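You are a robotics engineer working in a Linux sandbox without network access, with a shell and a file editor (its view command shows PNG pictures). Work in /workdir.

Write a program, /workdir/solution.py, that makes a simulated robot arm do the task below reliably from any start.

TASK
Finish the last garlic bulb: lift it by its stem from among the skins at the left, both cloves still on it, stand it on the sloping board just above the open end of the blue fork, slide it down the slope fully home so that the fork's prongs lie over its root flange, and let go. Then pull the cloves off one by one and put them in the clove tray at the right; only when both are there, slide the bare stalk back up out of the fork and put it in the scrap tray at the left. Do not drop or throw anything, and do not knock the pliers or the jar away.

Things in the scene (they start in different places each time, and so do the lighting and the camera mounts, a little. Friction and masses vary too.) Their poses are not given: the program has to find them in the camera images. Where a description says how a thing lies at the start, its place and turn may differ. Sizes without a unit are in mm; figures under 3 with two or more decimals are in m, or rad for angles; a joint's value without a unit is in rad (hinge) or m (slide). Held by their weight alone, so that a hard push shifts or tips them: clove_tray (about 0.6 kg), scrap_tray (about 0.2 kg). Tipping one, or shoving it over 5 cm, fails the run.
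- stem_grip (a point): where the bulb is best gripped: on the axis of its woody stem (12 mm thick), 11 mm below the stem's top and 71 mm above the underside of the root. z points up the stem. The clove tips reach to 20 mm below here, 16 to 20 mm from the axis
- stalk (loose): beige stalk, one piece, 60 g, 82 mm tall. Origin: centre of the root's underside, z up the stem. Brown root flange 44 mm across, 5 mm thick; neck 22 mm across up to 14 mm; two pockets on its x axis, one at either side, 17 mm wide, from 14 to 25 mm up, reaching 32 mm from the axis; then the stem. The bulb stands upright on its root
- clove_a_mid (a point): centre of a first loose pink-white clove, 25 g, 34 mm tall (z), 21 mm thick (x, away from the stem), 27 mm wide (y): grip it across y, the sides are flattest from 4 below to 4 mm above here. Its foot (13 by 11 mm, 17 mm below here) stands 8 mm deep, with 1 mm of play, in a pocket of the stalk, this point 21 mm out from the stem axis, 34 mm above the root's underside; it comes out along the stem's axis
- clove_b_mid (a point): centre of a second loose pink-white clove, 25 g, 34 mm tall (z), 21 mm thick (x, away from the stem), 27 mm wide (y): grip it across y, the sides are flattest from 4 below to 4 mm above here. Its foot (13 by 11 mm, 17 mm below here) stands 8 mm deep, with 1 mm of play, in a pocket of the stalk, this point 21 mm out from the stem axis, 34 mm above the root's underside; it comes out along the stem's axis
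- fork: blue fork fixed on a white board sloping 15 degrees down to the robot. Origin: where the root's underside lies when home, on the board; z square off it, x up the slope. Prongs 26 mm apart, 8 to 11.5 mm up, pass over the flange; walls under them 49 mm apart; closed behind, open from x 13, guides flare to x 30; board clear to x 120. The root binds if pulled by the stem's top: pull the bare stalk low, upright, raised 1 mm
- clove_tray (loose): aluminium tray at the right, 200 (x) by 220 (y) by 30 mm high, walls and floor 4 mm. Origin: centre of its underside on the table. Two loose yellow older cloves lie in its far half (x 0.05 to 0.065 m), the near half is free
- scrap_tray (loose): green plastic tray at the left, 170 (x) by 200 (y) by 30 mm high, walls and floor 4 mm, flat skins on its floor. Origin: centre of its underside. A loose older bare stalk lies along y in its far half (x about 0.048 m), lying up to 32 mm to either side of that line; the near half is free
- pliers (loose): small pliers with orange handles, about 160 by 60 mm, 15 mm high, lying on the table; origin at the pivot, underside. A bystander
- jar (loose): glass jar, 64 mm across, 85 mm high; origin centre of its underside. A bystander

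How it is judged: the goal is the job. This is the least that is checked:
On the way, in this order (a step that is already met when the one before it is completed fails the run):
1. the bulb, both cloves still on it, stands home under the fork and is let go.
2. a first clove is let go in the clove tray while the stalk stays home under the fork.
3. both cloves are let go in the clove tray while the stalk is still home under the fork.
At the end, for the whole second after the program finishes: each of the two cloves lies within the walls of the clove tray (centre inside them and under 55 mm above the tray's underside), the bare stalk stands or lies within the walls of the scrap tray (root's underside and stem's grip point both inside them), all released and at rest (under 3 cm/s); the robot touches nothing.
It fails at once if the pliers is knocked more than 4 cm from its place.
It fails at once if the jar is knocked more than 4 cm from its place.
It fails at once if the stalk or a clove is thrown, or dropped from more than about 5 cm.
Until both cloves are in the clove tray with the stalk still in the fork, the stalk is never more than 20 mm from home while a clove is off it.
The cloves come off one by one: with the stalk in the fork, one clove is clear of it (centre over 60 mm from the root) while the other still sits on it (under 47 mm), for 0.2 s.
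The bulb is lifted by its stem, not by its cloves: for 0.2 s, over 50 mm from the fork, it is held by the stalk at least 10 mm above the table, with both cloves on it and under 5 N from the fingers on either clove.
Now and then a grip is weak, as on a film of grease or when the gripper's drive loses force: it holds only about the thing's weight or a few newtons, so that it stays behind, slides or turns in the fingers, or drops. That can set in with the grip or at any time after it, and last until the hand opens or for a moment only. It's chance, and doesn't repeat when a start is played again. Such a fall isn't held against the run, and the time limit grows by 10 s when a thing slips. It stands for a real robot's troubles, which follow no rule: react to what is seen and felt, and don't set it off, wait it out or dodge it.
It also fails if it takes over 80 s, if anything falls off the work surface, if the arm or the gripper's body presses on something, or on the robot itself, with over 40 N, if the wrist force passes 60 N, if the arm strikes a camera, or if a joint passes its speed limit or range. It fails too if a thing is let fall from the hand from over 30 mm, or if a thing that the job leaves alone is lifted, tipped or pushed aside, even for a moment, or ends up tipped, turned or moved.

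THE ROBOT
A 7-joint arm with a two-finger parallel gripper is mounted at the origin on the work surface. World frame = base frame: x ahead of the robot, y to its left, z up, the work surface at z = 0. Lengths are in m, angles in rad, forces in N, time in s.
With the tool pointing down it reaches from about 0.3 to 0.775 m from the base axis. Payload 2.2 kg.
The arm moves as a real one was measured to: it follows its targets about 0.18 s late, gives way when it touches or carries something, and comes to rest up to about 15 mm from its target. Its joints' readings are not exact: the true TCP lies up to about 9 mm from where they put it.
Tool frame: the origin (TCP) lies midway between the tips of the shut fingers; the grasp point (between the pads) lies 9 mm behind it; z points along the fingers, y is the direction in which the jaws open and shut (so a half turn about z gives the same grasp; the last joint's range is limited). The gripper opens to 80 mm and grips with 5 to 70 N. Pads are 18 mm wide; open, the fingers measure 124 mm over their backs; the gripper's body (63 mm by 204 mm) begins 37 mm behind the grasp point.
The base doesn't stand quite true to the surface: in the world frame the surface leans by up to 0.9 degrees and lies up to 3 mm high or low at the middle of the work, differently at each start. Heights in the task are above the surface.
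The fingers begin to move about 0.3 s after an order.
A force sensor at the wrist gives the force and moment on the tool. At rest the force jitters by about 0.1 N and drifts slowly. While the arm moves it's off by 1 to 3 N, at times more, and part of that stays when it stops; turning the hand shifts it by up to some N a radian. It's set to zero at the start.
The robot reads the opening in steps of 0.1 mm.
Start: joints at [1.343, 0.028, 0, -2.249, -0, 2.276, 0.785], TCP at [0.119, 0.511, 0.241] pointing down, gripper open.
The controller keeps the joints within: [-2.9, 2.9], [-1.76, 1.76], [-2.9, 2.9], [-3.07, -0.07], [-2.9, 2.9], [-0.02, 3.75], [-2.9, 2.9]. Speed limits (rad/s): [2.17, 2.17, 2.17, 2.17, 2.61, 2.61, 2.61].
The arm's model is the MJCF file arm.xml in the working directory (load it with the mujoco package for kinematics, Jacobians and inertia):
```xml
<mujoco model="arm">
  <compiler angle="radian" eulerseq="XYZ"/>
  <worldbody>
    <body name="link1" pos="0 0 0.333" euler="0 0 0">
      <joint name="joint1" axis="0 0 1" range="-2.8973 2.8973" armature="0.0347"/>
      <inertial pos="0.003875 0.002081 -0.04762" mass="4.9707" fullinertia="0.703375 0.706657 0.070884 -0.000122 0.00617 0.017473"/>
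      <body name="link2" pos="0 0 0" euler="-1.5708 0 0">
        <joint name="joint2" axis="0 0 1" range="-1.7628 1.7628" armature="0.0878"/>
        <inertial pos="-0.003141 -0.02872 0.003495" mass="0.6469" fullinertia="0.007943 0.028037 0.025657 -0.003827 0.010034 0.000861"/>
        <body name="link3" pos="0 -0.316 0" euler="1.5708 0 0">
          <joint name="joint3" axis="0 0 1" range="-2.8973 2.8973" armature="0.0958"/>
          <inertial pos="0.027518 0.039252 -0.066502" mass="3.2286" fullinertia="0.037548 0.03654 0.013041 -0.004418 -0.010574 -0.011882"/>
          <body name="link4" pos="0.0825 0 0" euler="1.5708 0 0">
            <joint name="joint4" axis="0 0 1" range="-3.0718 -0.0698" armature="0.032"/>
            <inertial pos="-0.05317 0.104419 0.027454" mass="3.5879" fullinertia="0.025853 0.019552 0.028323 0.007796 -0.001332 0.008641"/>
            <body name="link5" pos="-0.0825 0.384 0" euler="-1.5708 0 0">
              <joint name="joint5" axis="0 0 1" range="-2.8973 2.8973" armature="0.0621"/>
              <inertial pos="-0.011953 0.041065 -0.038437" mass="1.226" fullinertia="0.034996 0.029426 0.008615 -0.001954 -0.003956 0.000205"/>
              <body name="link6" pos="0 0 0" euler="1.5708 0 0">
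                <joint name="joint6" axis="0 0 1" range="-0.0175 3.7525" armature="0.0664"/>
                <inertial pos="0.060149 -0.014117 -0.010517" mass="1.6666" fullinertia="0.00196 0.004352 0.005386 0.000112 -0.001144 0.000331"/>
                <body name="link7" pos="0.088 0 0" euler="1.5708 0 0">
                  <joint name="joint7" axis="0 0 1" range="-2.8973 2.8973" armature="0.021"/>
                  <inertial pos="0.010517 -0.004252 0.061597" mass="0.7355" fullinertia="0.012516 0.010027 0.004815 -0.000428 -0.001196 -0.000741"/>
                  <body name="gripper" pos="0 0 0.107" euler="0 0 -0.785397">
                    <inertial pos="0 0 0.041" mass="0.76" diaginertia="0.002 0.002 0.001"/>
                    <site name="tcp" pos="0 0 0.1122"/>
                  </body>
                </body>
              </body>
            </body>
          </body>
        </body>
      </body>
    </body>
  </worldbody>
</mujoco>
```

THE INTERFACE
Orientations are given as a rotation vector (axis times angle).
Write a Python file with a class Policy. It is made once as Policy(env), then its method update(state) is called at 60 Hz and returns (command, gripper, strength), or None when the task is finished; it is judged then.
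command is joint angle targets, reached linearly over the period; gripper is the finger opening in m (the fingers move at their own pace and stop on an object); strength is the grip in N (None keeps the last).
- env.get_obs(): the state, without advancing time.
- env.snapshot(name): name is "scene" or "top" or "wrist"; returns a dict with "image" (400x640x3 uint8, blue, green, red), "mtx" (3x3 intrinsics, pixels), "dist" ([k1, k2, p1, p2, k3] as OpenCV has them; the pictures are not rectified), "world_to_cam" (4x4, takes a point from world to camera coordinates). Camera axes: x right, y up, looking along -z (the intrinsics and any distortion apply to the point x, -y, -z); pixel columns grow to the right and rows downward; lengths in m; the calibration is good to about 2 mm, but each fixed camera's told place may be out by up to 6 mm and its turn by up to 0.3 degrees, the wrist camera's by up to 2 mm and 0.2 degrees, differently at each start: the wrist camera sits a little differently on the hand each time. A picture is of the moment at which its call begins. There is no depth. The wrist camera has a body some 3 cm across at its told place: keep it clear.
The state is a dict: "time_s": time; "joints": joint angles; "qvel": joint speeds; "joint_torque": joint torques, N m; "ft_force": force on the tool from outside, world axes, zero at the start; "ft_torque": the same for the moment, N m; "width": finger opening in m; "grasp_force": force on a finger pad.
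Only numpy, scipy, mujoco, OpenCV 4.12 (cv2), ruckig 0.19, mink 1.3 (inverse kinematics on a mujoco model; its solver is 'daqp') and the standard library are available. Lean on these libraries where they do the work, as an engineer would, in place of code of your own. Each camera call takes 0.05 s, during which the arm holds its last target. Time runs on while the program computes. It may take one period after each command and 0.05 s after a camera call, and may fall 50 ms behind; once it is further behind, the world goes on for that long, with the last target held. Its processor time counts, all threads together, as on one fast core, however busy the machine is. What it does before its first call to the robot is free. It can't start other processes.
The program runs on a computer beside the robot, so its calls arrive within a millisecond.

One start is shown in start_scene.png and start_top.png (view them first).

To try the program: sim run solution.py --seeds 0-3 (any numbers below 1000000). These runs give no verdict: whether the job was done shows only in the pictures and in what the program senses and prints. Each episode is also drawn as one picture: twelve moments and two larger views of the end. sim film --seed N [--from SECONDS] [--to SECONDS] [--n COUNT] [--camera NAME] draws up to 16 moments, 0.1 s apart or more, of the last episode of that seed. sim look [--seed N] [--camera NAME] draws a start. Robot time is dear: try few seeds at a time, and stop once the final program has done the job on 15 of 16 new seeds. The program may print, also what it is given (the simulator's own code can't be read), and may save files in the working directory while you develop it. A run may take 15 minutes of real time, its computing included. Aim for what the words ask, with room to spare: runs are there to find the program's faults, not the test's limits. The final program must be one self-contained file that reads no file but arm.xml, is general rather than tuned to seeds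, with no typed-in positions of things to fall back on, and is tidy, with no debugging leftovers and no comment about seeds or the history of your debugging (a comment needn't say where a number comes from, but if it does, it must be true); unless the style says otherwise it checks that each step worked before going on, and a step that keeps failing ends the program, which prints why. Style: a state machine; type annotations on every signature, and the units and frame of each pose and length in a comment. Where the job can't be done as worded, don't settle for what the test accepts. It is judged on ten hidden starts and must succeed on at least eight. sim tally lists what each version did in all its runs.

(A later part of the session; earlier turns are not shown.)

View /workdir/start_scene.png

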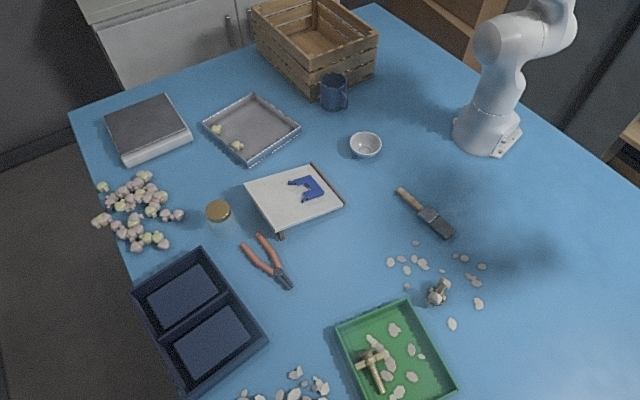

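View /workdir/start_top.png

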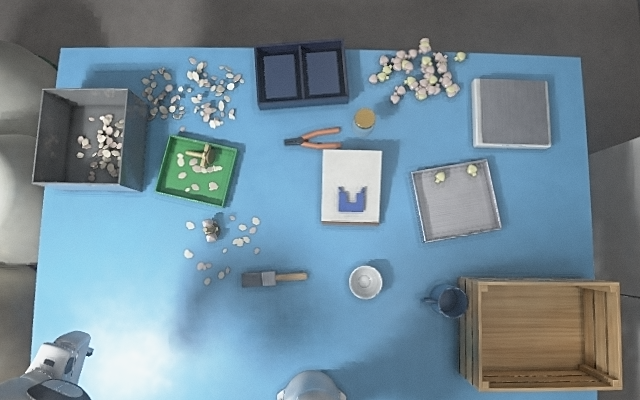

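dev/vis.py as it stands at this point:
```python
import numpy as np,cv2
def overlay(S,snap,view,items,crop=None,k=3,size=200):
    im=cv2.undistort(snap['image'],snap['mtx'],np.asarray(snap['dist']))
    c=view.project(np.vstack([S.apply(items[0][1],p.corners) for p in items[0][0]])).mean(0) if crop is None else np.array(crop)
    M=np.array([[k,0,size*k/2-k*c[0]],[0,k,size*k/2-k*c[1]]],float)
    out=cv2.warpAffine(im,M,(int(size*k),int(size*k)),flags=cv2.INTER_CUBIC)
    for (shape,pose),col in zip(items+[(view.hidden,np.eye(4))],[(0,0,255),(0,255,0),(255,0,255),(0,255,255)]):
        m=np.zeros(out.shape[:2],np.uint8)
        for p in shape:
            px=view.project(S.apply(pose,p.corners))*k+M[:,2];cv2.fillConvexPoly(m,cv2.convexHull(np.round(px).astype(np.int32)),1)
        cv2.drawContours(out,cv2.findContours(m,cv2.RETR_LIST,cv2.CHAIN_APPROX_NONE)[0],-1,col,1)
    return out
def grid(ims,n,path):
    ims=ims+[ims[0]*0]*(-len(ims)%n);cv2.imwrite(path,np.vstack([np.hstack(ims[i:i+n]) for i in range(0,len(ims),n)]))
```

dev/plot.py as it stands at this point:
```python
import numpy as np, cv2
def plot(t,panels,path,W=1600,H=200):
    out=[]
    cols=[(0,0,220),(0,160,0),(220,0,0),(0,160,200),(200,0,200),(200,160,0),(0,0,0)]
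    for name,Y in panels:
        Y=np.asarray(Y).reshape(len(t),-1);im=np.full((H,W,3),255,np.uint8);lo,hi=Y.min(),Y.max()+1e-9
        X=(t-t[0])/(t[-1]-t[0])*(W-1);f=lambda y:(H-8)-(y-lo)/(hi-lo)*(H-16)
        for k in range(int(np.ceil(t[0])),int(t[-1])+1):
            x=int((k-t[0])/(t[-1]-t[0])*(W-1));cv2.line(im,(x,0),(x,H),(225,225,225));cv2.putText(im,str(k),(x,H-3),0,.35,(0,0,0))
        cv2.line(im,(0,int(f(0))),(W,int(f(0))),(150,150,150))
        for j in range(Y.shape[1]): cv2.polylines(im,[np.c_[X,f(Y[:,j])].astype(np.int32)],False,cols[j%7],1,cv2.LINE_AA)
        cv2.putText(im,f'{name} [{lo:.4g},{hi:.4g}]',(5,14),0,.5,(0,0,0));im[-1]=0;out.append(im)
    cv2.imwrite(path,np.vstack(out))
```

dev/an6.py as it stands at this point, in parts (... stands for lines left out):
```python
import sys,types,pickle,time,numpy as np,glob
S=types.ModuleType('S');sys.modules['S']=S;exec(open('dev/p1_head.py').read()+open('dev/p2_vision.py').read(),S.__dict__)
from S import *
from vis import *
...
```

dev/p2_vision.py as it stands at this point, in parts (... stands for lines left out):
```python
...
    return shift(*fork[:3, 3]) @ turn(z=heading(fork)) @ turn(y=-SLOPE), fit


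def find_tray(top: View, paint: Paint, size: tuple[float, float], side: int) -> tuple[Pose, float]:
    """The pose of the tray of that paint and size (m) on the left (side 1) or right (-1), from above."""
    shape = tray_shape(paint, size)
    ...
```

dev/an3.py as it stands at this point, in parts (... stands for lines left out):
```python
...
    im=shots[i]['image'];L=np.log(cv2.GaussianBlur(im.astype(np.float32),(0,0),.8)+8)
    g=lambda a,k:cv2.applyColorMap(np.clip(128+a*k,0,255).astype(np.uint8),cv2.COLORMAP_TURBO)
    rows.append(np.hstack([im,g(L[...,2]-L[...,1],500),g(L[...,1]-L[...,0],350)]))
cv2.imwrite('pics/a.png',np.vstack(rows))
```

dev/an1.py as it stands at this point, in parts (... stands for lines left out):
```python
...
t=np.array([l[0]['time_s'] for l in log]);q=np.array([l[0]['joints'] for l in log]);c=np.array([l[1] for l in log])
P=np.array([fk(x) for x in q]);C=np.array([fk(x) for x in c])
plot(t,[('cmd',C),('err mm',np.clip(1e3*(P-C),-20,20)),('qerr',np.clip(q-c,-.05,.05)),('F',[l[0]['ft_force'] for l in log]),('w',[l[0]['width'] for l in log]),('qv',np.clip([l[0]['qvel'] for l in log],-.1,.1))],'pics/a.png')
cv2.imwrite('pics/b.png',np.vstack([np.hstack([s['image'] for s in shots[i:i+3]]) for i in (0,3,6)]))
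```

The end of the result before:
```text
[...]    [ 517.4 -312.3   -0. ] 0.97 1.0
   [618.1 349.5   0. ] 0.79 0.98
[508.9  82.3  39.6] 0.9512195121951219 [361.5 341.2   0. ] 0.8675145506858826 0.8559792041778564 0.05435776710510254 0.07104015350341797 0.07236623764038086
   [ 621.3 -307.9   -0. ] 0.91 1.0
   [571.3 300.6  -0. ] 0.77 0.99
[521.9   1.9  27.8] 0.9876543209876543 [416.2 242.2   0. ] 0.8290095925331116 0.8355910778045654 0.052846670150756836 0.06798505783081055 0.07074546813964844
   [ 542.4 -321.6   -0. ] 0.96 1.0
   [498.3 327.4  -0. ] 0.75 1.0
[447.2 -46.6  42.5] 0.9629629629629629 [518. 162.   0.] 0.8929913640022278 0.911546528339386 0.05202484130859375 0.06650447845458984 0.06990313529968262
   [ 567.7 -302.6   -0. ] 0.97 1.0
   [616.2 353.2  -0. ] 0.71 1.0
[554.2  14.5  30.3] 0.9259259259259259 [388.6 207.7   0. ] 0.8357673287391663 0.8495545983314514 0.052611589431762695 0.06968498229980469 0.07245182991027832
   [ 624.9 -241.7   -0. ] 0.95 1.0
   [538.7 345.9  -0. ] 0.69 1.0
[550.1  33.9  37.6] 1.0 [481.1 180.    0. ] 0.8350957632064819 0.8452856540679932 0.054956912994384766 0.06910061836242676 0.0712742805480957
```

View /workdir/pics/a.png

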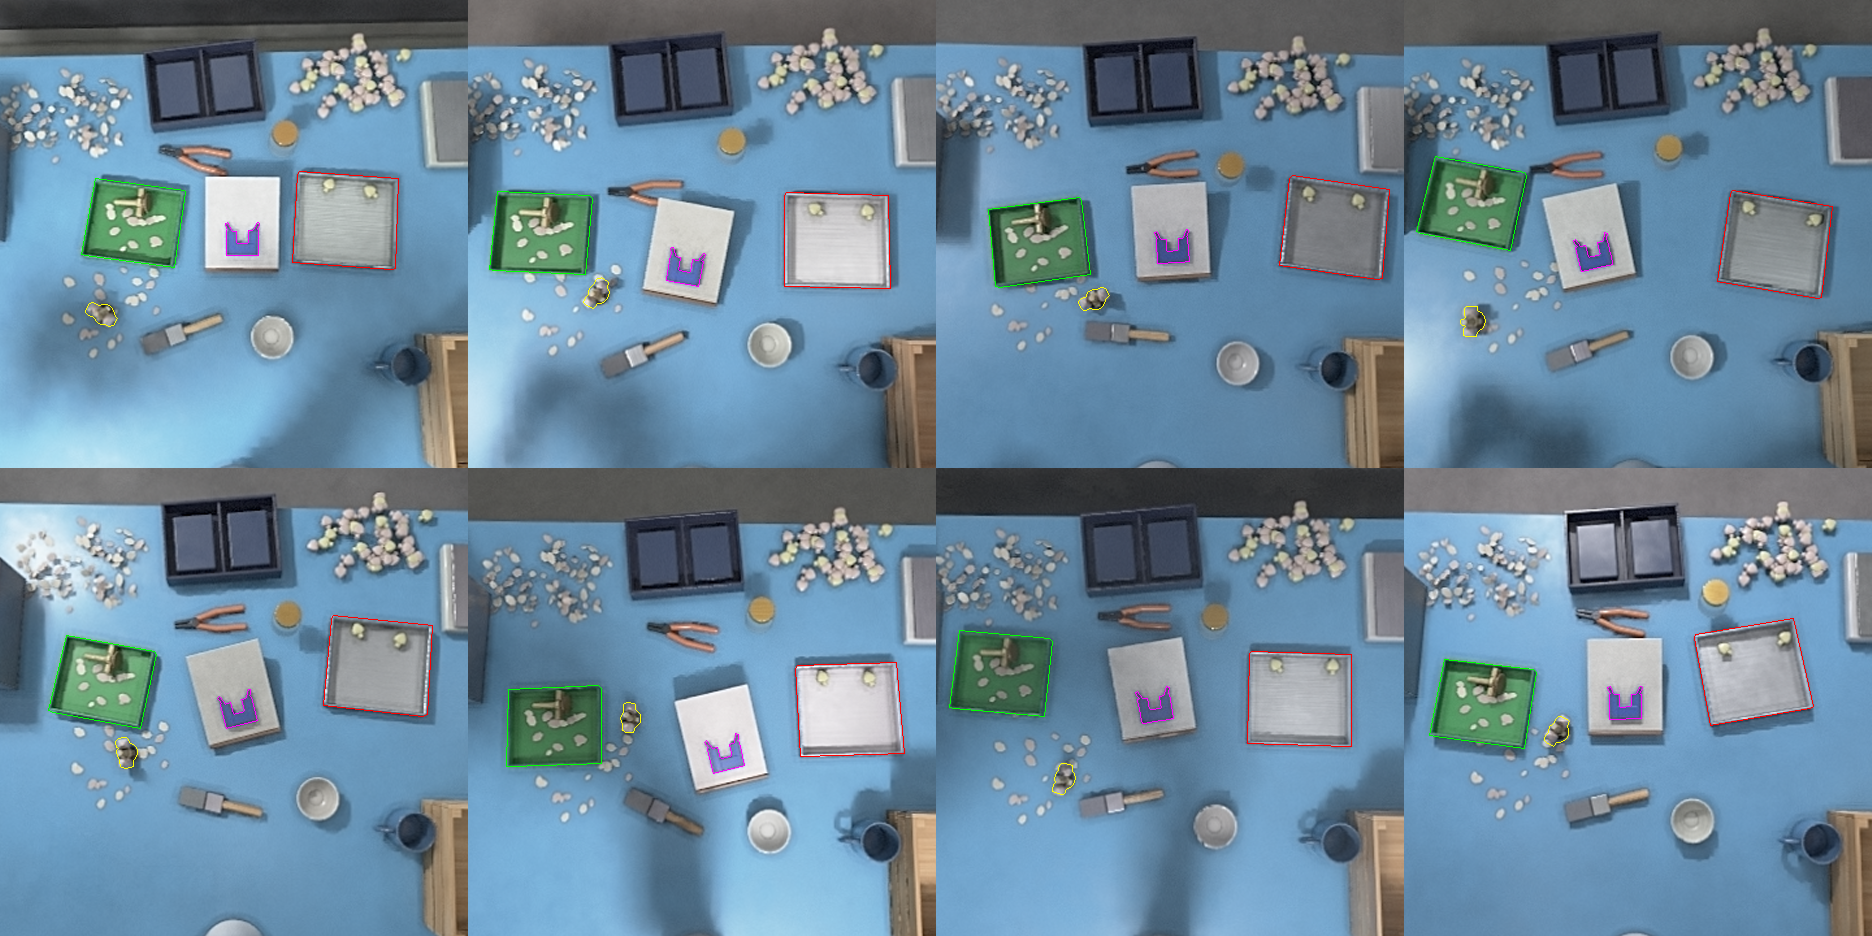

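```bash
cd /workdir; python - <<'E'
p='dev/p2_vision.py';s=open(p).read()
s=s[:s.index('def find_tray')]+'''def find_tray(top: View, paint: Paint, size: tuple[float, float], area: Pose) -> tuple[Pose, float]:
    """The pose of the tray of that paint and size (m), looked for on the table around `area`."""
    shape = tray_shape(paint, size)
    tray, _ = find_flat_on(top, shape, area, np.linspace(-0.4, 0.4, 5), Paint.TABLE, 0.18, 15 * MM)
    return refine([top], shape, tray, Paint.TABLE, (10 * MM, 10 * MM, 1e-4, 1e-4, 1e-4, 0.2))


'''
open(p,'w').write(s)
E
cat > dev/p3_arm.py <<'E'
# ---------------------------------------------------------------- arm

Motion = Generator[None, None, Any]  # yields once per control period


class Blocked(Exception):
    """The hand met something on a move that should have been free."""


@dataclass(frozen=True)
class Pace:
    """Limits of a move."""
    speed: float  # m/s
    acceleration: float  # m/s^2


FREE, LADEN, CLOSE = Pace(0.45, 1.2), Pace(0.30, 0.8), Pace(0.12, 0.5)


class Arm:
    """Makes the hand follow a reference pose closely, in spite of the soft, sticky joint servo."""

    # The servo, identified from a recorded run: springs and dampers at the joints (N m/rad, N m s/rad)
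    # and at the tool (N/m and N m/rad; N s/m and N m s/rad), joint friction (N m) and dead time (periods).
    JOINT_SPRING = np.diag([40.0, 30, 50, 25, 35, 25, 10])
    JOINT_DAMPER = np.diag([4.0, 6, 5, 5, 3, 2, 1])
    TOOL_SPRING = np.diag([400.0, 400, 400, 15, 15, 15])
    TOOL_DAMPER = np.diag([37.0, 37, 37, 2, 2, 2])
    FRICTION = np.array([0.79, 1.05, 0.83, 0.88, 0.92, 0.62, 0.59])
    DEAD_TIME = 4
    TCP = shift(z=9 * MM)  # in the hand's frame
    RADIUS = 0.3  # m, converts a pace into limits on turning
    BUMP = 20.0  # N, ends a free move

    def __init__(self, model: mujoco.MjModel, state: dict[str, Any]) -> None:
        self.model = model
        self.planned = mink.Configuration(model, np.array(state["joints"], float))
        self.sensed = mink.Configuration(model)
        self.reach_task = mink.FrameTask("tcp", "site", position_cost=1.0, orientation_cost=0.3)
        self.elbow_task = mink.PostureTask(model, cost=[0, 0, 0.01, 0, 0, 0, 0])
        self.elbow_task.set_target(np.zeros(7))
        self.limits = [mink.ConfigurationLimit(model, min_distance_from_limits=0.1)]
        self.plan = deque([self.planned.q] * (self.DEAD_TIME + 1), maxlen=self.DEAD_TIME + 1)  # rad, newest last
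        self.forces: deque[Array] = deque(maxlen=12)  # N, world, newest last
        self.integral = np.zeros(7)  # N m
        self.opening = float(min(state["width"], 0.08))  # m, ordered
        self.strength = 20.0  # N, ordered
        self.sense(state)
        self.goal = self.hand  # the reference pose of the hand

    def sense(self, state: dict[str, Any]) -> None:
        """Take in the robot's state."""
        self.state = state
        self.width = float(state["width"])  # m
        self.sensed.update(np.array(state["joints"], float))
        self.hand = self.sensed.get_transform_frame_to_world("tcp", "site").as_matrix() @ np.linalg.inv(self.TCP)
        self.forces.append(np.array(state["ft_force"], float))

    def force(self, periods: int = 4) -> Array:
        """Mean force on the tool over the last periods; N, world."""
        return np.mean(list(self.forces)[-periods:], axis=0)

    def command(self) -> Array:
        """Joint targets (rad) for this period: the reference, with feed-forward and feedback."""
        self.reach_task.set_target(mink.SE3.from_matrix(self.goal @ self.TCP))
        for _ in range(2):
            step = mink.solve_ik(self.planned, [self.reach_task, self.elbow_task], 1.0, "daqp",
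                                 damping=1e-6, limits=self.limits)
            self.planned.integrate_inplace(step, 1.0)
        self.plan.append(self.planned.q)
        speed = (self.plan[-1] - self.plan[-2]) / DT
        acceleration = np.clip((self.plan[-1] - 2 * self.plan[-2] + self.plan[-3]) / DT ** 2, -6, 6)
        error = self.plan[0] - self.sensed.q

        jacobian = self.planned.get_frame_jacobian("tcp", "site")
        spring = self.JOINT_SPRING + jacobian.T @ self.TOOL_SPRING @ jacobian
        damper = self.JOINT_DAMPER + jacobian.T @ self.TOOL_DAMPER @ jacobian
        self.integral = np.clip(self.integral + 2.5 * DT * spring @ np.clip(error, -0.01, 0.01), -3, 3)
        friction = 0.8 * self.FRICTION * np.clip(speed / 0.005 + error / 0.002, -1, 1)
        torque = self.planned.get_inertia_matrix() @ acceleration + damper @ speed + friction + self.integral
        targets = self.plan[-1] + 0.5 * error + np.linalg.solve(spring, torque)
        return np.clip(targets, self.model.jnt_range[:, 0] + 0.03, self.model.jnt_range[:, 1] - 0.03)

    def wait(self, seconds: float) -> Motion:
        """Hold the reference."""
        for _ in range(round(seconds / DT)):
            yield

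    def settle(self, tolerance: float = 1.0 * MM, patience: float = 0.8) -> Motion:
        """Wait, for at most `patience` s, until the hand is still and within `tolerance` m of the reference."""
        for _ in range(round(patience / DT)):
            yield
            if (np.linalg.norm(self.hand[:3, 3] - self.goal[:3, 3]) < tolerance
                    and np.max(np.abs(self.state["qvel"])) < 0.03):
                return

    def move(self, goal: Pose, pace: Pace = FREE, until: Callable[[], bool] | None = None) -> Motion:
        """Move the hand in a straight line, braking early if `until` says so; returns whether it got there."""
        start = self.goal
        line = goal[:3, 3] - start[:3, 3]
        spin = Rotation.from_matrix(relative(start, goal)[:3, :3]).as_rotvec()
        length = max(np.linalg.norm(line), self.RADIUS * np.linalg.norm(spin), 1e-6)  # m
        timing, now, then = ruckig.Ruckig(1, DT), ruckig.InputParameter(1), ruckig.OutputParameter(1)
        now.target_position = [length]
        now.max_velocity, now.max_acceleration = [pace.speed], [pace.acceleration]
        now.max_jerk = [7 * pace.acceleration]
        rest = self.force(12)
        arrived = working = True
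        while working:
            working = timing.update(now, then) == ruckig.Result.Working
            then.pass_to_input(now)
            share = then.new_position[0] / length
            self.goal = shift(*(share * line)) @ start @ turn(*(share * spin))
            yield
            if np.linalg.norm(self.force() - rest) > self.BUMP:
                self.goal = shift(*(self.hand[:3, 3] - self.goal[:3, 3])) @ self.goal
                raise Blocked
            if arrived and until is not None and until():
                arrived = False
                now.control_interface = ruckig.ControlInterface.Velocity
        return arrived

    def feel(self, way: Array, distance: float, speed: float, limit: float) -> Motion:
        """Creep `distance` m along the world unit vector `way` at `speed` m/s, yielding to sideways
        forces; stop, and return True, once something resists with `limit` N."""
        rest = self.force(10)
        gone, clock = 0.0, 0.0
        while gone < distance:
            clock += DT
            step = speed * DT * min(1.0, clock / 0.15, 0.25 + (distance - gone) / (0.15 * speed))
            gone += step
            force = self.force() - rest
            resistance = -force @ way
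            if resistance > limit:
                self.goal = shift(*(way * ((self.hand[:3, 3] - self.goal[:3, 3]) @ way))) @ self.goal
                return True
            sideways = force + resistance * way
            excess = sideways * max(0.0, 1 - 1.5 / max(np.linalg.norm(sideways), 1e-9))  # N beyond the noise
            self.goal = shift(*(step * way + 2 * MM * DT * excess)) @ self.goal
            yield
        return False

    def grip(self, strength: float) -> Motion:
        """Shut the fingers with `strength` N and wait until they have stopped."""
        self.opening, self.strength = 0.0, strength
        yield from self.wait(0.4)
        for _ in range(20):
            before = self.width
            yield from self.wait(0.08)
            if abs(self.width - before) < 0.25 * MM:
                return

    def release(self, opening: float) -> Motion:
        """Open the fingers to `opening` m and wait until they are there."""
        self.opening = opening
        for _ in range(round(1.5 / DT)):
            if abs(self.width - opening) < 3 * MM:
                return
            yield


E
cat > dev/p4_task.py <<'E'
# ---------------------------------------------------------------- task

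class Step(Enum):
    SURVEY = auto()
    GRIP_BULB = auto()
    CARRY_BULB = auto()
    SEAT_BULB = auto()
    INSPECT = auto()
    PULL_CLOVE = auto()
    PLACE_CLOVE = auto()
    PULL_STALK = auto()
    SCRAP_STALK = auto()
    DONE = auto()


class Failed(Exception):
    """A step did not work; `remedy` is the step to go on with."""

    def __init__(self, reason: str, remedy: Step) -> None:
        super().__init__(reason)
        self.remedy = remedy


DOWN = turn(x=np.pi)  # a hand that points down the z axis of a frame, its camera on that frame's x
ACROSS = turn(z=np.pi / 2)  # the stalk in the fork's frame: cloves left and right, jaws along the slope
UP = np.array([0.0, 0.0, 1.0])  # world
STEM_GRIP = 69 * MM  # m above the root's underside
LOW_GRIP = 51 * MM  # m above the root's underside, as low as the palm allows
LOOK_HEIGHT = 110 * MM  # m above the root's underside: the fingertips clear the stem
ENTRY = 58 * MM  # m along the fork's x, where the flange is clear of the guides
CLOVE_TILT = np.radians(32)  # rad, leans the palm away from the stem
FIXED = 1e-4  # doubt of a coordinate that is not to be fitted


class Policy:
    """The state machine: each step is a motion that returns the next step or raises Failed."""

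    ATTEMPTS = 4

    def __init__(self, env: Any) -> None:
        model = mujoco.MjModel.from_xml_path("arm.xml")
        self.env = env
        self.arm = Arm(model, env.get_obs())
        self.fork = self.clove_tray = self.scrap_tray = self.stalk = np.eye(4)  # world, found by SURVEY
        self.held = np.eye(4)  # the stalk in the hand's frame while it is held
        self.cloves = [-1, 1]  # sides of the stalk that still carry a clove
        self.program = self.run()

    def update(self, state: dict[str, Any]) -> tuple[Array, float, float] | None:
        self.arm.sense(state)
        try:
            next(self.program)
        except StopIteration:
            return None
        return self.arm.command(), self.arm.opening, self.arm.strength

    def run(self) -> Motion:
        step = Step.SURVEY
        failures: Counter[Step] = Counter()
        while step is not Step.DONE:
            try:
                step = yield from getattr(self, step.name.lower())()
            except Failed as failure:
                print(f"{self.arm.state['time_s']:.1f} s: {step.name} failed: {failure}")
                return

    def look(self) -> View:
        """A wrist picture."""
        return View(self.env.snapshot("wrist"), placed(self.arm.hand, finger_shape(self.arm.width)))

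    def survey(self) -> Motion:
        top, scene = View(self.env.snapshot("top")), View(self.env.snapshot("scene"))
        middle = shift(0.54)
        self.fork, fork_fit = find_fork(top, scene, middle)
        beside = middle @ shift(y=self.fork[1, 3] / 2)
        self.clove_tray, clove_fit = find_tray(top, Paint.METAL, CLOVE_TRAY_SIZE, beside @ shift(y=-0.32))
        self.scrap_tray, scrap_fit = find_tray(top, Paint.GREEN, SCRAP_TRAY_SIZE, beside @ shift(y=0.32))
        bulb = bulb_shape(self.cloves)
        stalk, _ = find_flat_on(top, bulb, shift(0.45, 0.27), YAWS[::2], Paint.TABLE, 0.2)
        self.stalk, _ = find_flat_on(top, bulb, stalk, YAWS, Paint.TABLE, 15 * MM)
        yield
        return Step.GRIP_BULB

    def grip_bulb(self) -> Motion:
        arm, bulb = self.arm, bulb_shape(self.cloves)
        if np.cos(heading(self.stalk) - 1.3) < 0:
            self.stalk = self.stalk @ turn(z=np.pi)
        arm.opening = 45 * MM
        yield from arm.move(self.stalk @ shift(z=0.14) @ DOWN)
        yield from arm.settle(3 * MM)
        high = self.look()
        stalk, score = find_flat_on(high, bulb, self.stalk, np.linspace(-0.4, 0.4, 5), Paint.TABLE, 30 * MM)
        stalk, fit = refine([high], bulb, stalk, Paint.TABLE, (5 * MM, 5 * MM, 8 * MM, FIXED, FIXED, 0.2))
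        yield from arm.move(stalk @ shift(z=LOOK_HEIGHT) @ DOWN, CLOSE)
        yield from arm.settle()
        self.stalk, fit = refine([high, self.look()], bulb, stalk, Paint.TABLE, (3 * MM, 3 * MM, 6 * MM, 0.005, 0.005, 0.1))
        yield from arm.move(self.stalk @ shift(z=STEM_GRIP) @ DOWN, CLOSE)
        yield from arm.settle()
        yield from arm.grip(45)
        self.held = relative(arm.hand, self.stalk)
        self.held[1, 3] = 0
        yield from arm.move(shift(z=20 * MM) @ arm.goal, CLOSE)
        yield from arm.settle(3 * MM)
        stalk, fit = refine([self.look()], bulb, arm.hand @ self.held, Paint.TABLE, (3 * MM, 3 * MM, 6 * MM, 0.05, 0.1, 0.05))
        return Step.CARRY_BULB

    def hand_for(self, stalk: Pose) -> Pose:
        """The hand's pose that puts the held stalk at the given pose."""
        return stalk @ np.linalg.inv(self.held)

    def carry_bulb(self) -> Motion:
        arm = self.arm
        above = self.hand_for(self.fork @ shift(ENTRY, 0, 35 * MM) @ ACROSS)
        yield from arm.move(shift(z=above[2, 3] - arm.goal[2, 3]) @ arm.goal, LADEN)
        yield from arm.move(above, LADEN)
        yield from arm.settle(2 * MM)
        high = self.look()
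        bulb = placed(arm.hand @ self.held, bulb_shape(self.cloves))
        fork, score = search(high, FORK, [self.fork], Paint.BOARD, 30 * MM)
        fork, fit = refine([high], FORK, fork, Paint.BOARD, (8 * MM, 8 * MM, 12 * MM, 0.005, 0.005, 0.1), bulb, (12, 8, 5, 3))
        yield from arm.move(self.hand_for(fork @ shift(ENTRY, 0, 8 * MM) @ ACROSS), CLOSE)
        yield from arm.settle()
        low = self.look()
        bulb = placed(arm.hand @ self.held, bulb_shape(self.cloves))
        self.fork, fit = refine([low], FORK, fork, Paint.BOARD, (3 * MM, 3 * MM, 3 * MM, 0.005, 0.005, 0.05), bulb)
        stalk, fit = refine([low], bulb_shape(self.cloves), arm.hand @ self.held, Paint.BOARD, (3 * MM, 3 * MM, 6 * MM, 0.05, 0.1, 0.05))
        return Step.SEAT_BULB

    def seat_bulb(self) -> Motion:
        arm = self.arm
        uphill, normal = self.fork[:3, 0], self.fork[:3, 2]
        yield from arm.move(self.hand_for(self.fork @ shift(ENTRY, 0, 6 * MM) @ ACROSS), CLOSE)
        yield from arm.settle()
        touched = yield from arm.feel(-normal, 14 * MM, 15 * MM, 2.5)
        print(touched, relative(self.fork, arm.hand @ self.held)[:3, 3] / MM)
        yield from arm.move(shift(*(0.5 * MM * normal)) @ arm.goal, CLOSE)
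        yield from arm.wait(0.2)
        stopped = yield from arm.feel(-uphill, ENTRY + 10 * MM, 35 * MM, 6.0)
        print(stopped, relative(self.fork, arm.hand @ self.held)[:3, 3] / MM)
        self.stalk = arm.hand @ self.held
        yield from arm.release(45 * MM)
        return Step.INSPECT

    def inspect(self) -> Motion:
        arm = self.arm
        yield from arm.move(self.stalk @ shift(z=LOOK_HEIGHT) @ DOWN)
        yield from arm.settle()
        view = self.look()
        shape = bulb_shape(self.cloves)
        fork, fit = refine([view], FORK, self.fork, Paint.BOARD, (3 * MM, 3 * MM, 3 * MM, 0.005, 0.005, 0.02), placed(self.stalk, shape))
        guess = self.fork @ turn(z=heading(relative(self.fork, self.stalk)))
        guess[:3, 3] = self.stalk[:3, 3]
        stalk, fit = refine([view], shape, guess, Paint.BOARD, (3 * MM, 3 * MM, 1 * MM, 0.005, 0.005, 0.1))
        print(relative(fork, stalk)[:3, 3] / MM, relative(self.stalk, stalk)[:3, 3] / MM)
        self.stalk = stalk
        return Step.PULL_CLOVE if self.cloves else Step.PULL_STALK

    def pull_clove(self) -> Motion:
        arm, side = self.arm, self.cloves[0]
        axis = self.stalk[:3, 2]
        grasp = self.stalk @ shift(side * 22 * MM, 0, 35 * MM) @ turn(y=side * CLOVE_TILT) @ DOWN
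        yield from arm.move(shift(*(45 * MM * axis)) @ grasp)
        yield from arm.move(grasp, CLOSE)
        yield from arm.settle()
        self.look()
        yield from arm.grip(20)
        print(arm.width)
        yield from arm.feel(axis, 14 * MM, 30 * MM, 15.0)
        yield from arm.move(self.stalk @ shift(side * 27 * MM, 0, 115 * MM) @ turn(y=side * CLOVE_TILT) @ DOWN, LADEN)
        self.cloves.remove(side)
        return Step.PLACE_CLOVE

    def place_clove(self) -> Motion:
        arm = self.arm
        spot = self.clove_tray @ shift(-35 * MM, -45 * MM if self.cloves else 45 * MM, TRAY_FLOOR) @ ACROSS
        yield from arm.move(spot @ shift(z=arm.goal[2, 3] - 15 * MM) @ DOWN, LADEN)
        yield from arm.move(spot @ shift(z=38 * MM) @ DOWN, LADEN)
        yield from arm.settle(3 * MM)
        self.look()
        touched = yield from arm.feel(-UP, 32 * MM, 30 * MM, 2.5)
        print(touched, arm.hand[2, 3])
        yield from arm.release(45 * MM)
        yield from arm.move(spot @ shift(z=0.15) @ DOWN)
        yield from arm.settle(5 * MM)
        self.look()
        return Step.INSPECT

    def pull_stalk(self) -> Motion:
        arm = self.arm
        uphill, normal = self.fork[:3, 0], self.fork[:3, 2]
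        grasp = self.fork @ ACROSS @ DOWN
        grasp[:3, 3] = apply(self.stalk, np.array([0, 0, LOW_GRIP]))
        yield from arm.move(grasp, CLOSE)
        yield from arm.settle()
        yield from arm.grip(45)
        self.held = relative(arm.hand, self.stalk)
        self.held[1, 3] = 0
        yield from arm.move(shift(*(1 * MM * normal)) @ arm.goal, CLOSE)
        yield from arm.wait(0.25)
        stuck = yield from arm.feel(uphill, ENTRY, 40 * MM, 12.0)
        print(stuck)
        yield from arm.move(shift(*(30 * MM * normal)) @ arm.goal, LADEN)
        yield from arm.settle(3 * MM)
        stalk, fit = refine([self.look()], STALK, arm.hand @ self.held, Paint.BOARD, (3 * MM, 3 * MM, 6 * MM, 0.05, 0.1, 0.05))
        return Step.SCRAP_STALK

    def scrap_stalk(self) -> Motion:
        arm = self.arm
        spot = self.scrap_tray @ shift(-35 * MM, 0, TRAY_FLOOR) @ ACROSS
        height = (arm.goal @ self.held)[2, 3]
        yield from arm.move(self.hand_for(spot @ shift(z=height)), LADEN)
        yield from arm.move(self.hand_for(spot @ shift(z=18 * MM)), LADEN)
        yield from arm.settle(3 * MM)
        touched = yield from arm.feel(-UP, 32 * MM, 30 * MM, 2.5)
        self.stalk = arm.hand @ self.held
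        print(touched, self.stalk[2, 3])
        yield from arm.release(45 * MM)
        yield from arm.move(self.stalk @ shift(z=0.14) @ DOWN)
        yield from arm.settle(3 * MM)
        stalk, fit = refine([self.look()], STALK, self.stalk, Paint.GREEN, (3 * MM, 3 * MM, 6 * MM, 0.05, 0.1, 0.05))
        return Step.DONE
E
cat > dev/wrap.py <<'E'

# ======== development logging (not part of the solution)
import pickle as _pk, time as _tm, traceback as _tb
np.set_printoptions(precision=1,suppress=True,linewidth=200)
_L={'log':[],'fits':[],'snaps':[],'steps':[]};_P=[None]
_V0=View.__init__
def _vi(s,snap,hidden=None):
    _V0(s,snap,hidden);s.idx=len(_L['snaps']);_L['snaps'].append((snap,hidden,_P[0].arm.state,_P[0].arm.hand))
View.__init__=_vi
_r0=refine
def refine(views,shape,guess,ground,doubt,*a,**k):
    p,f=_r0(views,shape,guess,ground,doubt,*a,**k);d=relative(guess,p)
    _L['fits'].append((views[-1].idx,[(q.paint.name,q.corners) for q in shape],guess,p,f,f"{_P[0].arm.state['time_s']:.1f} {shape[-1].paint.name} f{f:.2f} d{d[:3,3]*1e3} r{Rotation.from_matrix(d[:3,:3]).as_rotvec()*57.3}"))
    return p,f
_Base=Policy
class Policy(_Base):
    def __init__(s,env):
        _P[0]=s;super().__init__(env)
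        for st in Step:
            if hasattr(s,st.name.lower()):
                def mk(n,f):
                    def g():
                        _L['steps'].append((s.arm.state['time_s'],n));return (yield from f())
                    return g
                setattr(s,st.name.lower(),mk(st.name,getattr(s,st.name.lower())))
    def dump(s):
        n=f'data/run_{_tm.time_ns()%10**12//10**5}.pkl'
        _L['snaps']=[(a,[q.corners for q in h or []],st,hd) for a,h,st,hd in _L['snaps']];_L['fork']=s.fork;_L['trays']=(s.clove_tray,s.scrap_tray)
        _pk.dump(_L,open(n,'wb'));print(n,' '.join(f'{t:.0f}:{x}' for t,x in _L['steps']))
    def update(s,st):
        try: r=super().update(st)
        except Exception: print(_tb.format_exc());r=None
        _L['log'].append((st,s.arm.goal,s.arm.hand,s.arm.opening))
        if r is None or st['time_s']>79: s.dump();return None
        return r
E
cat > dev/build.sh <<'E'
cd /workdir; cat dev/p1_head.py dev/p2_vision.py dev/p3_arm.py dev/p4_task.py > solution.py; cat solution.py dev/wrap.py > dev/logged.py
E
cat > dev/show.py <<'E'
import sys,pickle,glob,os,numpy as np,cv2
sys.path.insert(0,'.');import solution as S
from vis import *;from plot import plot
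f=sys.argv[1] if len(sys.argv)>1 and sys.argv[1]!='-' else max(glob.glob('data/run_*'),key=os.path.getmtime)
L=pickle.load(open(f,'rb'));log=L['log']
if len(sys.argv)>2: log=[l for l in log if float(sys.argv[2])<=l[0]['time_s']<=float(sys.argv[3])]
t=np.array([l[0]['time_s'] for l in log]);G=np.array([l[1][:3,3] for l in log]);H=np.array([l[2][:3,3] for l in log]);R=L['fork'][:3,:3]
Gd=np.vstack([G[:1]]*5+[G[:-5]])
plot(t,[('hand',H),('err(fork)',np.clip((H-Gd)@R*1e3,-8,8)),('F(fork)',np.array([l[0]['ft_force'] for l in log])@R),('w',[(l[0]['width'],l[3]) for l in log]),('gf',[l[0]['grasp_force'] for l in log]),('qv',[l[0]['qvel'] for l in log])],'pics/a.png',W=1900,H=200)
ims=[];used=set()
for i,sh,g,p,fit,txt in L['fits']:
    print(txt);snap,hid,st,hd=L['snaps'][i];used.add(i)
    if not hid or not t[0]<=st['time_s']<=t[-1]: continue
    v=S.View(snap,[S.Part(None,c) for c in hid]);sh=[S.Part(S.Paint[a],c) for a,c in sh]
    im=overlay(S,snap,v,[(sh,p)],k=1.9,size=200);cv2.putText(im,txt.split(' d')[0],(3,14),0,.5,(0,255,255));ims.append(im)
for i,(snap,hid,st,hd) in enumerate(L['snaps']):
    if i not in used and i>1 and t[0]<=st['time_s']<=t[-1]:
        im=cv2.resize(snap['image'][:,100:500],(380,380));cv2.putText(im,f"{st['time_s']:.1f}",(3,14),0,.5,(0,255,255));ims.append(im)
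grid(ims,5,'pics/b.png')
E
sh dev/build.sh; sim run dev/logged.py --seeds 0; python dev/show.py
```

```text
seed 0: ran (49.72 s, 0.18 s of it while the program computed)
  peaks (forces smoothed over 0.04 s; joint_speed as a share of its limit): {'wrist_N': 10.48, 'joint_speed': 1.01}
  printed:
    True [57.1 -0.5  4.2]
    True [-0.6 -0.   6.5]
    [-0.1  1.3  6.7] [ 2.1 -1.3 -0.8]
    0.026035
    True 0.02919556431256399
    [0.2 1.3 6.6] [-0.2 -0.4 -0.4]
    0.026035
    True 0.029915318917951524
    [0.3 1.6 6.2] [ 0.3 -0.1 -0.5]
    False
    True 0.008193744363284981
    data/run_8410715.pkl 0:SURVEY 0:GRIP_BULB 6:CARRY_BULB 10:SEAT_BULB 14:INSPECT 15:PULL_CLOVE 20:PLACE_CLOVE 24:INSPECT 27:PULL_CLOVE 31:PLACE_CLOVE 36:INSPECT 38:PULL_STALK 43:SCRAP_STALK
seed 0 drawn, picture: /workdir/pics/film_10_0.png
1 run
0.0 FORK f0.96 d[ 4.8 -2.  -0. ] r[ 0.  -0.  -1.3]
0.0 METAL f1.00 d[ 1.6  0.8 -0. ] r[ 0.  0. -2.]
0.0 GREEN f0.98 d[0.9 0.4 0. ] r[ 0.  -0.  -3.3]
2.0 CLOVE f0.88 d[ 3.9 -1.  10.7] r[ 0.  -0.  -2.2]
3.1 CLOVE f0.87 d[ 0.2  0.1 -0.7] r[-0.1  0.1 -0.7]
6.1 CLOVE f0.65 d[0.8 1.1 0.1] r[ 0.9  1.  -0.7]
8.5 FORK f0.98 d[ -7.8  -5.2 -13.6] r[ 0.1 -0.   1. ]
10.1 FORK f0.97 d[-0.1  1.   1.1] r[ 0.2 -0.1 -0.1]
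10.1 CLOVE f0.78 d[-0.3  1.  -1.5] r[0.2 1.4 0.8]
15.1 FORK f0.98 d[ 0.9  0.7 -1.1] r[0. 0. 0.]
15.1 CLOVE f0.88 d[ 2.1 -1.3 -0.8] r[-0.   0.1  3. ]
26.6 FORK f1.00 d[ 0.9  0.5 -1.3] r[0. 0. 0.]
26.6 CLOVE f0.91 d[-0.2 -0.4 -0.4] r[-0.1  0.   1.4]
38.0 FORK f0.98 d[ 0.9  0.5 -1.3] r[0. 0. 0.]
38.0 STALK f0.83 d[ 0.3 -0.1 -0.5] r[-0.1  0.   2.5]
43.4 STALK f0.98 d[-1.4  0.9 -3.8] r[-0.2  0.7  0.2]
48.4 STALK f0.86 d[-1.8 -1.4  4. ] r[-0.3 -0.4  0.4]
```

View /workdir/pics/film_10_0.png

View /workdir/pics/a.png

View /workdir/pics/b.png

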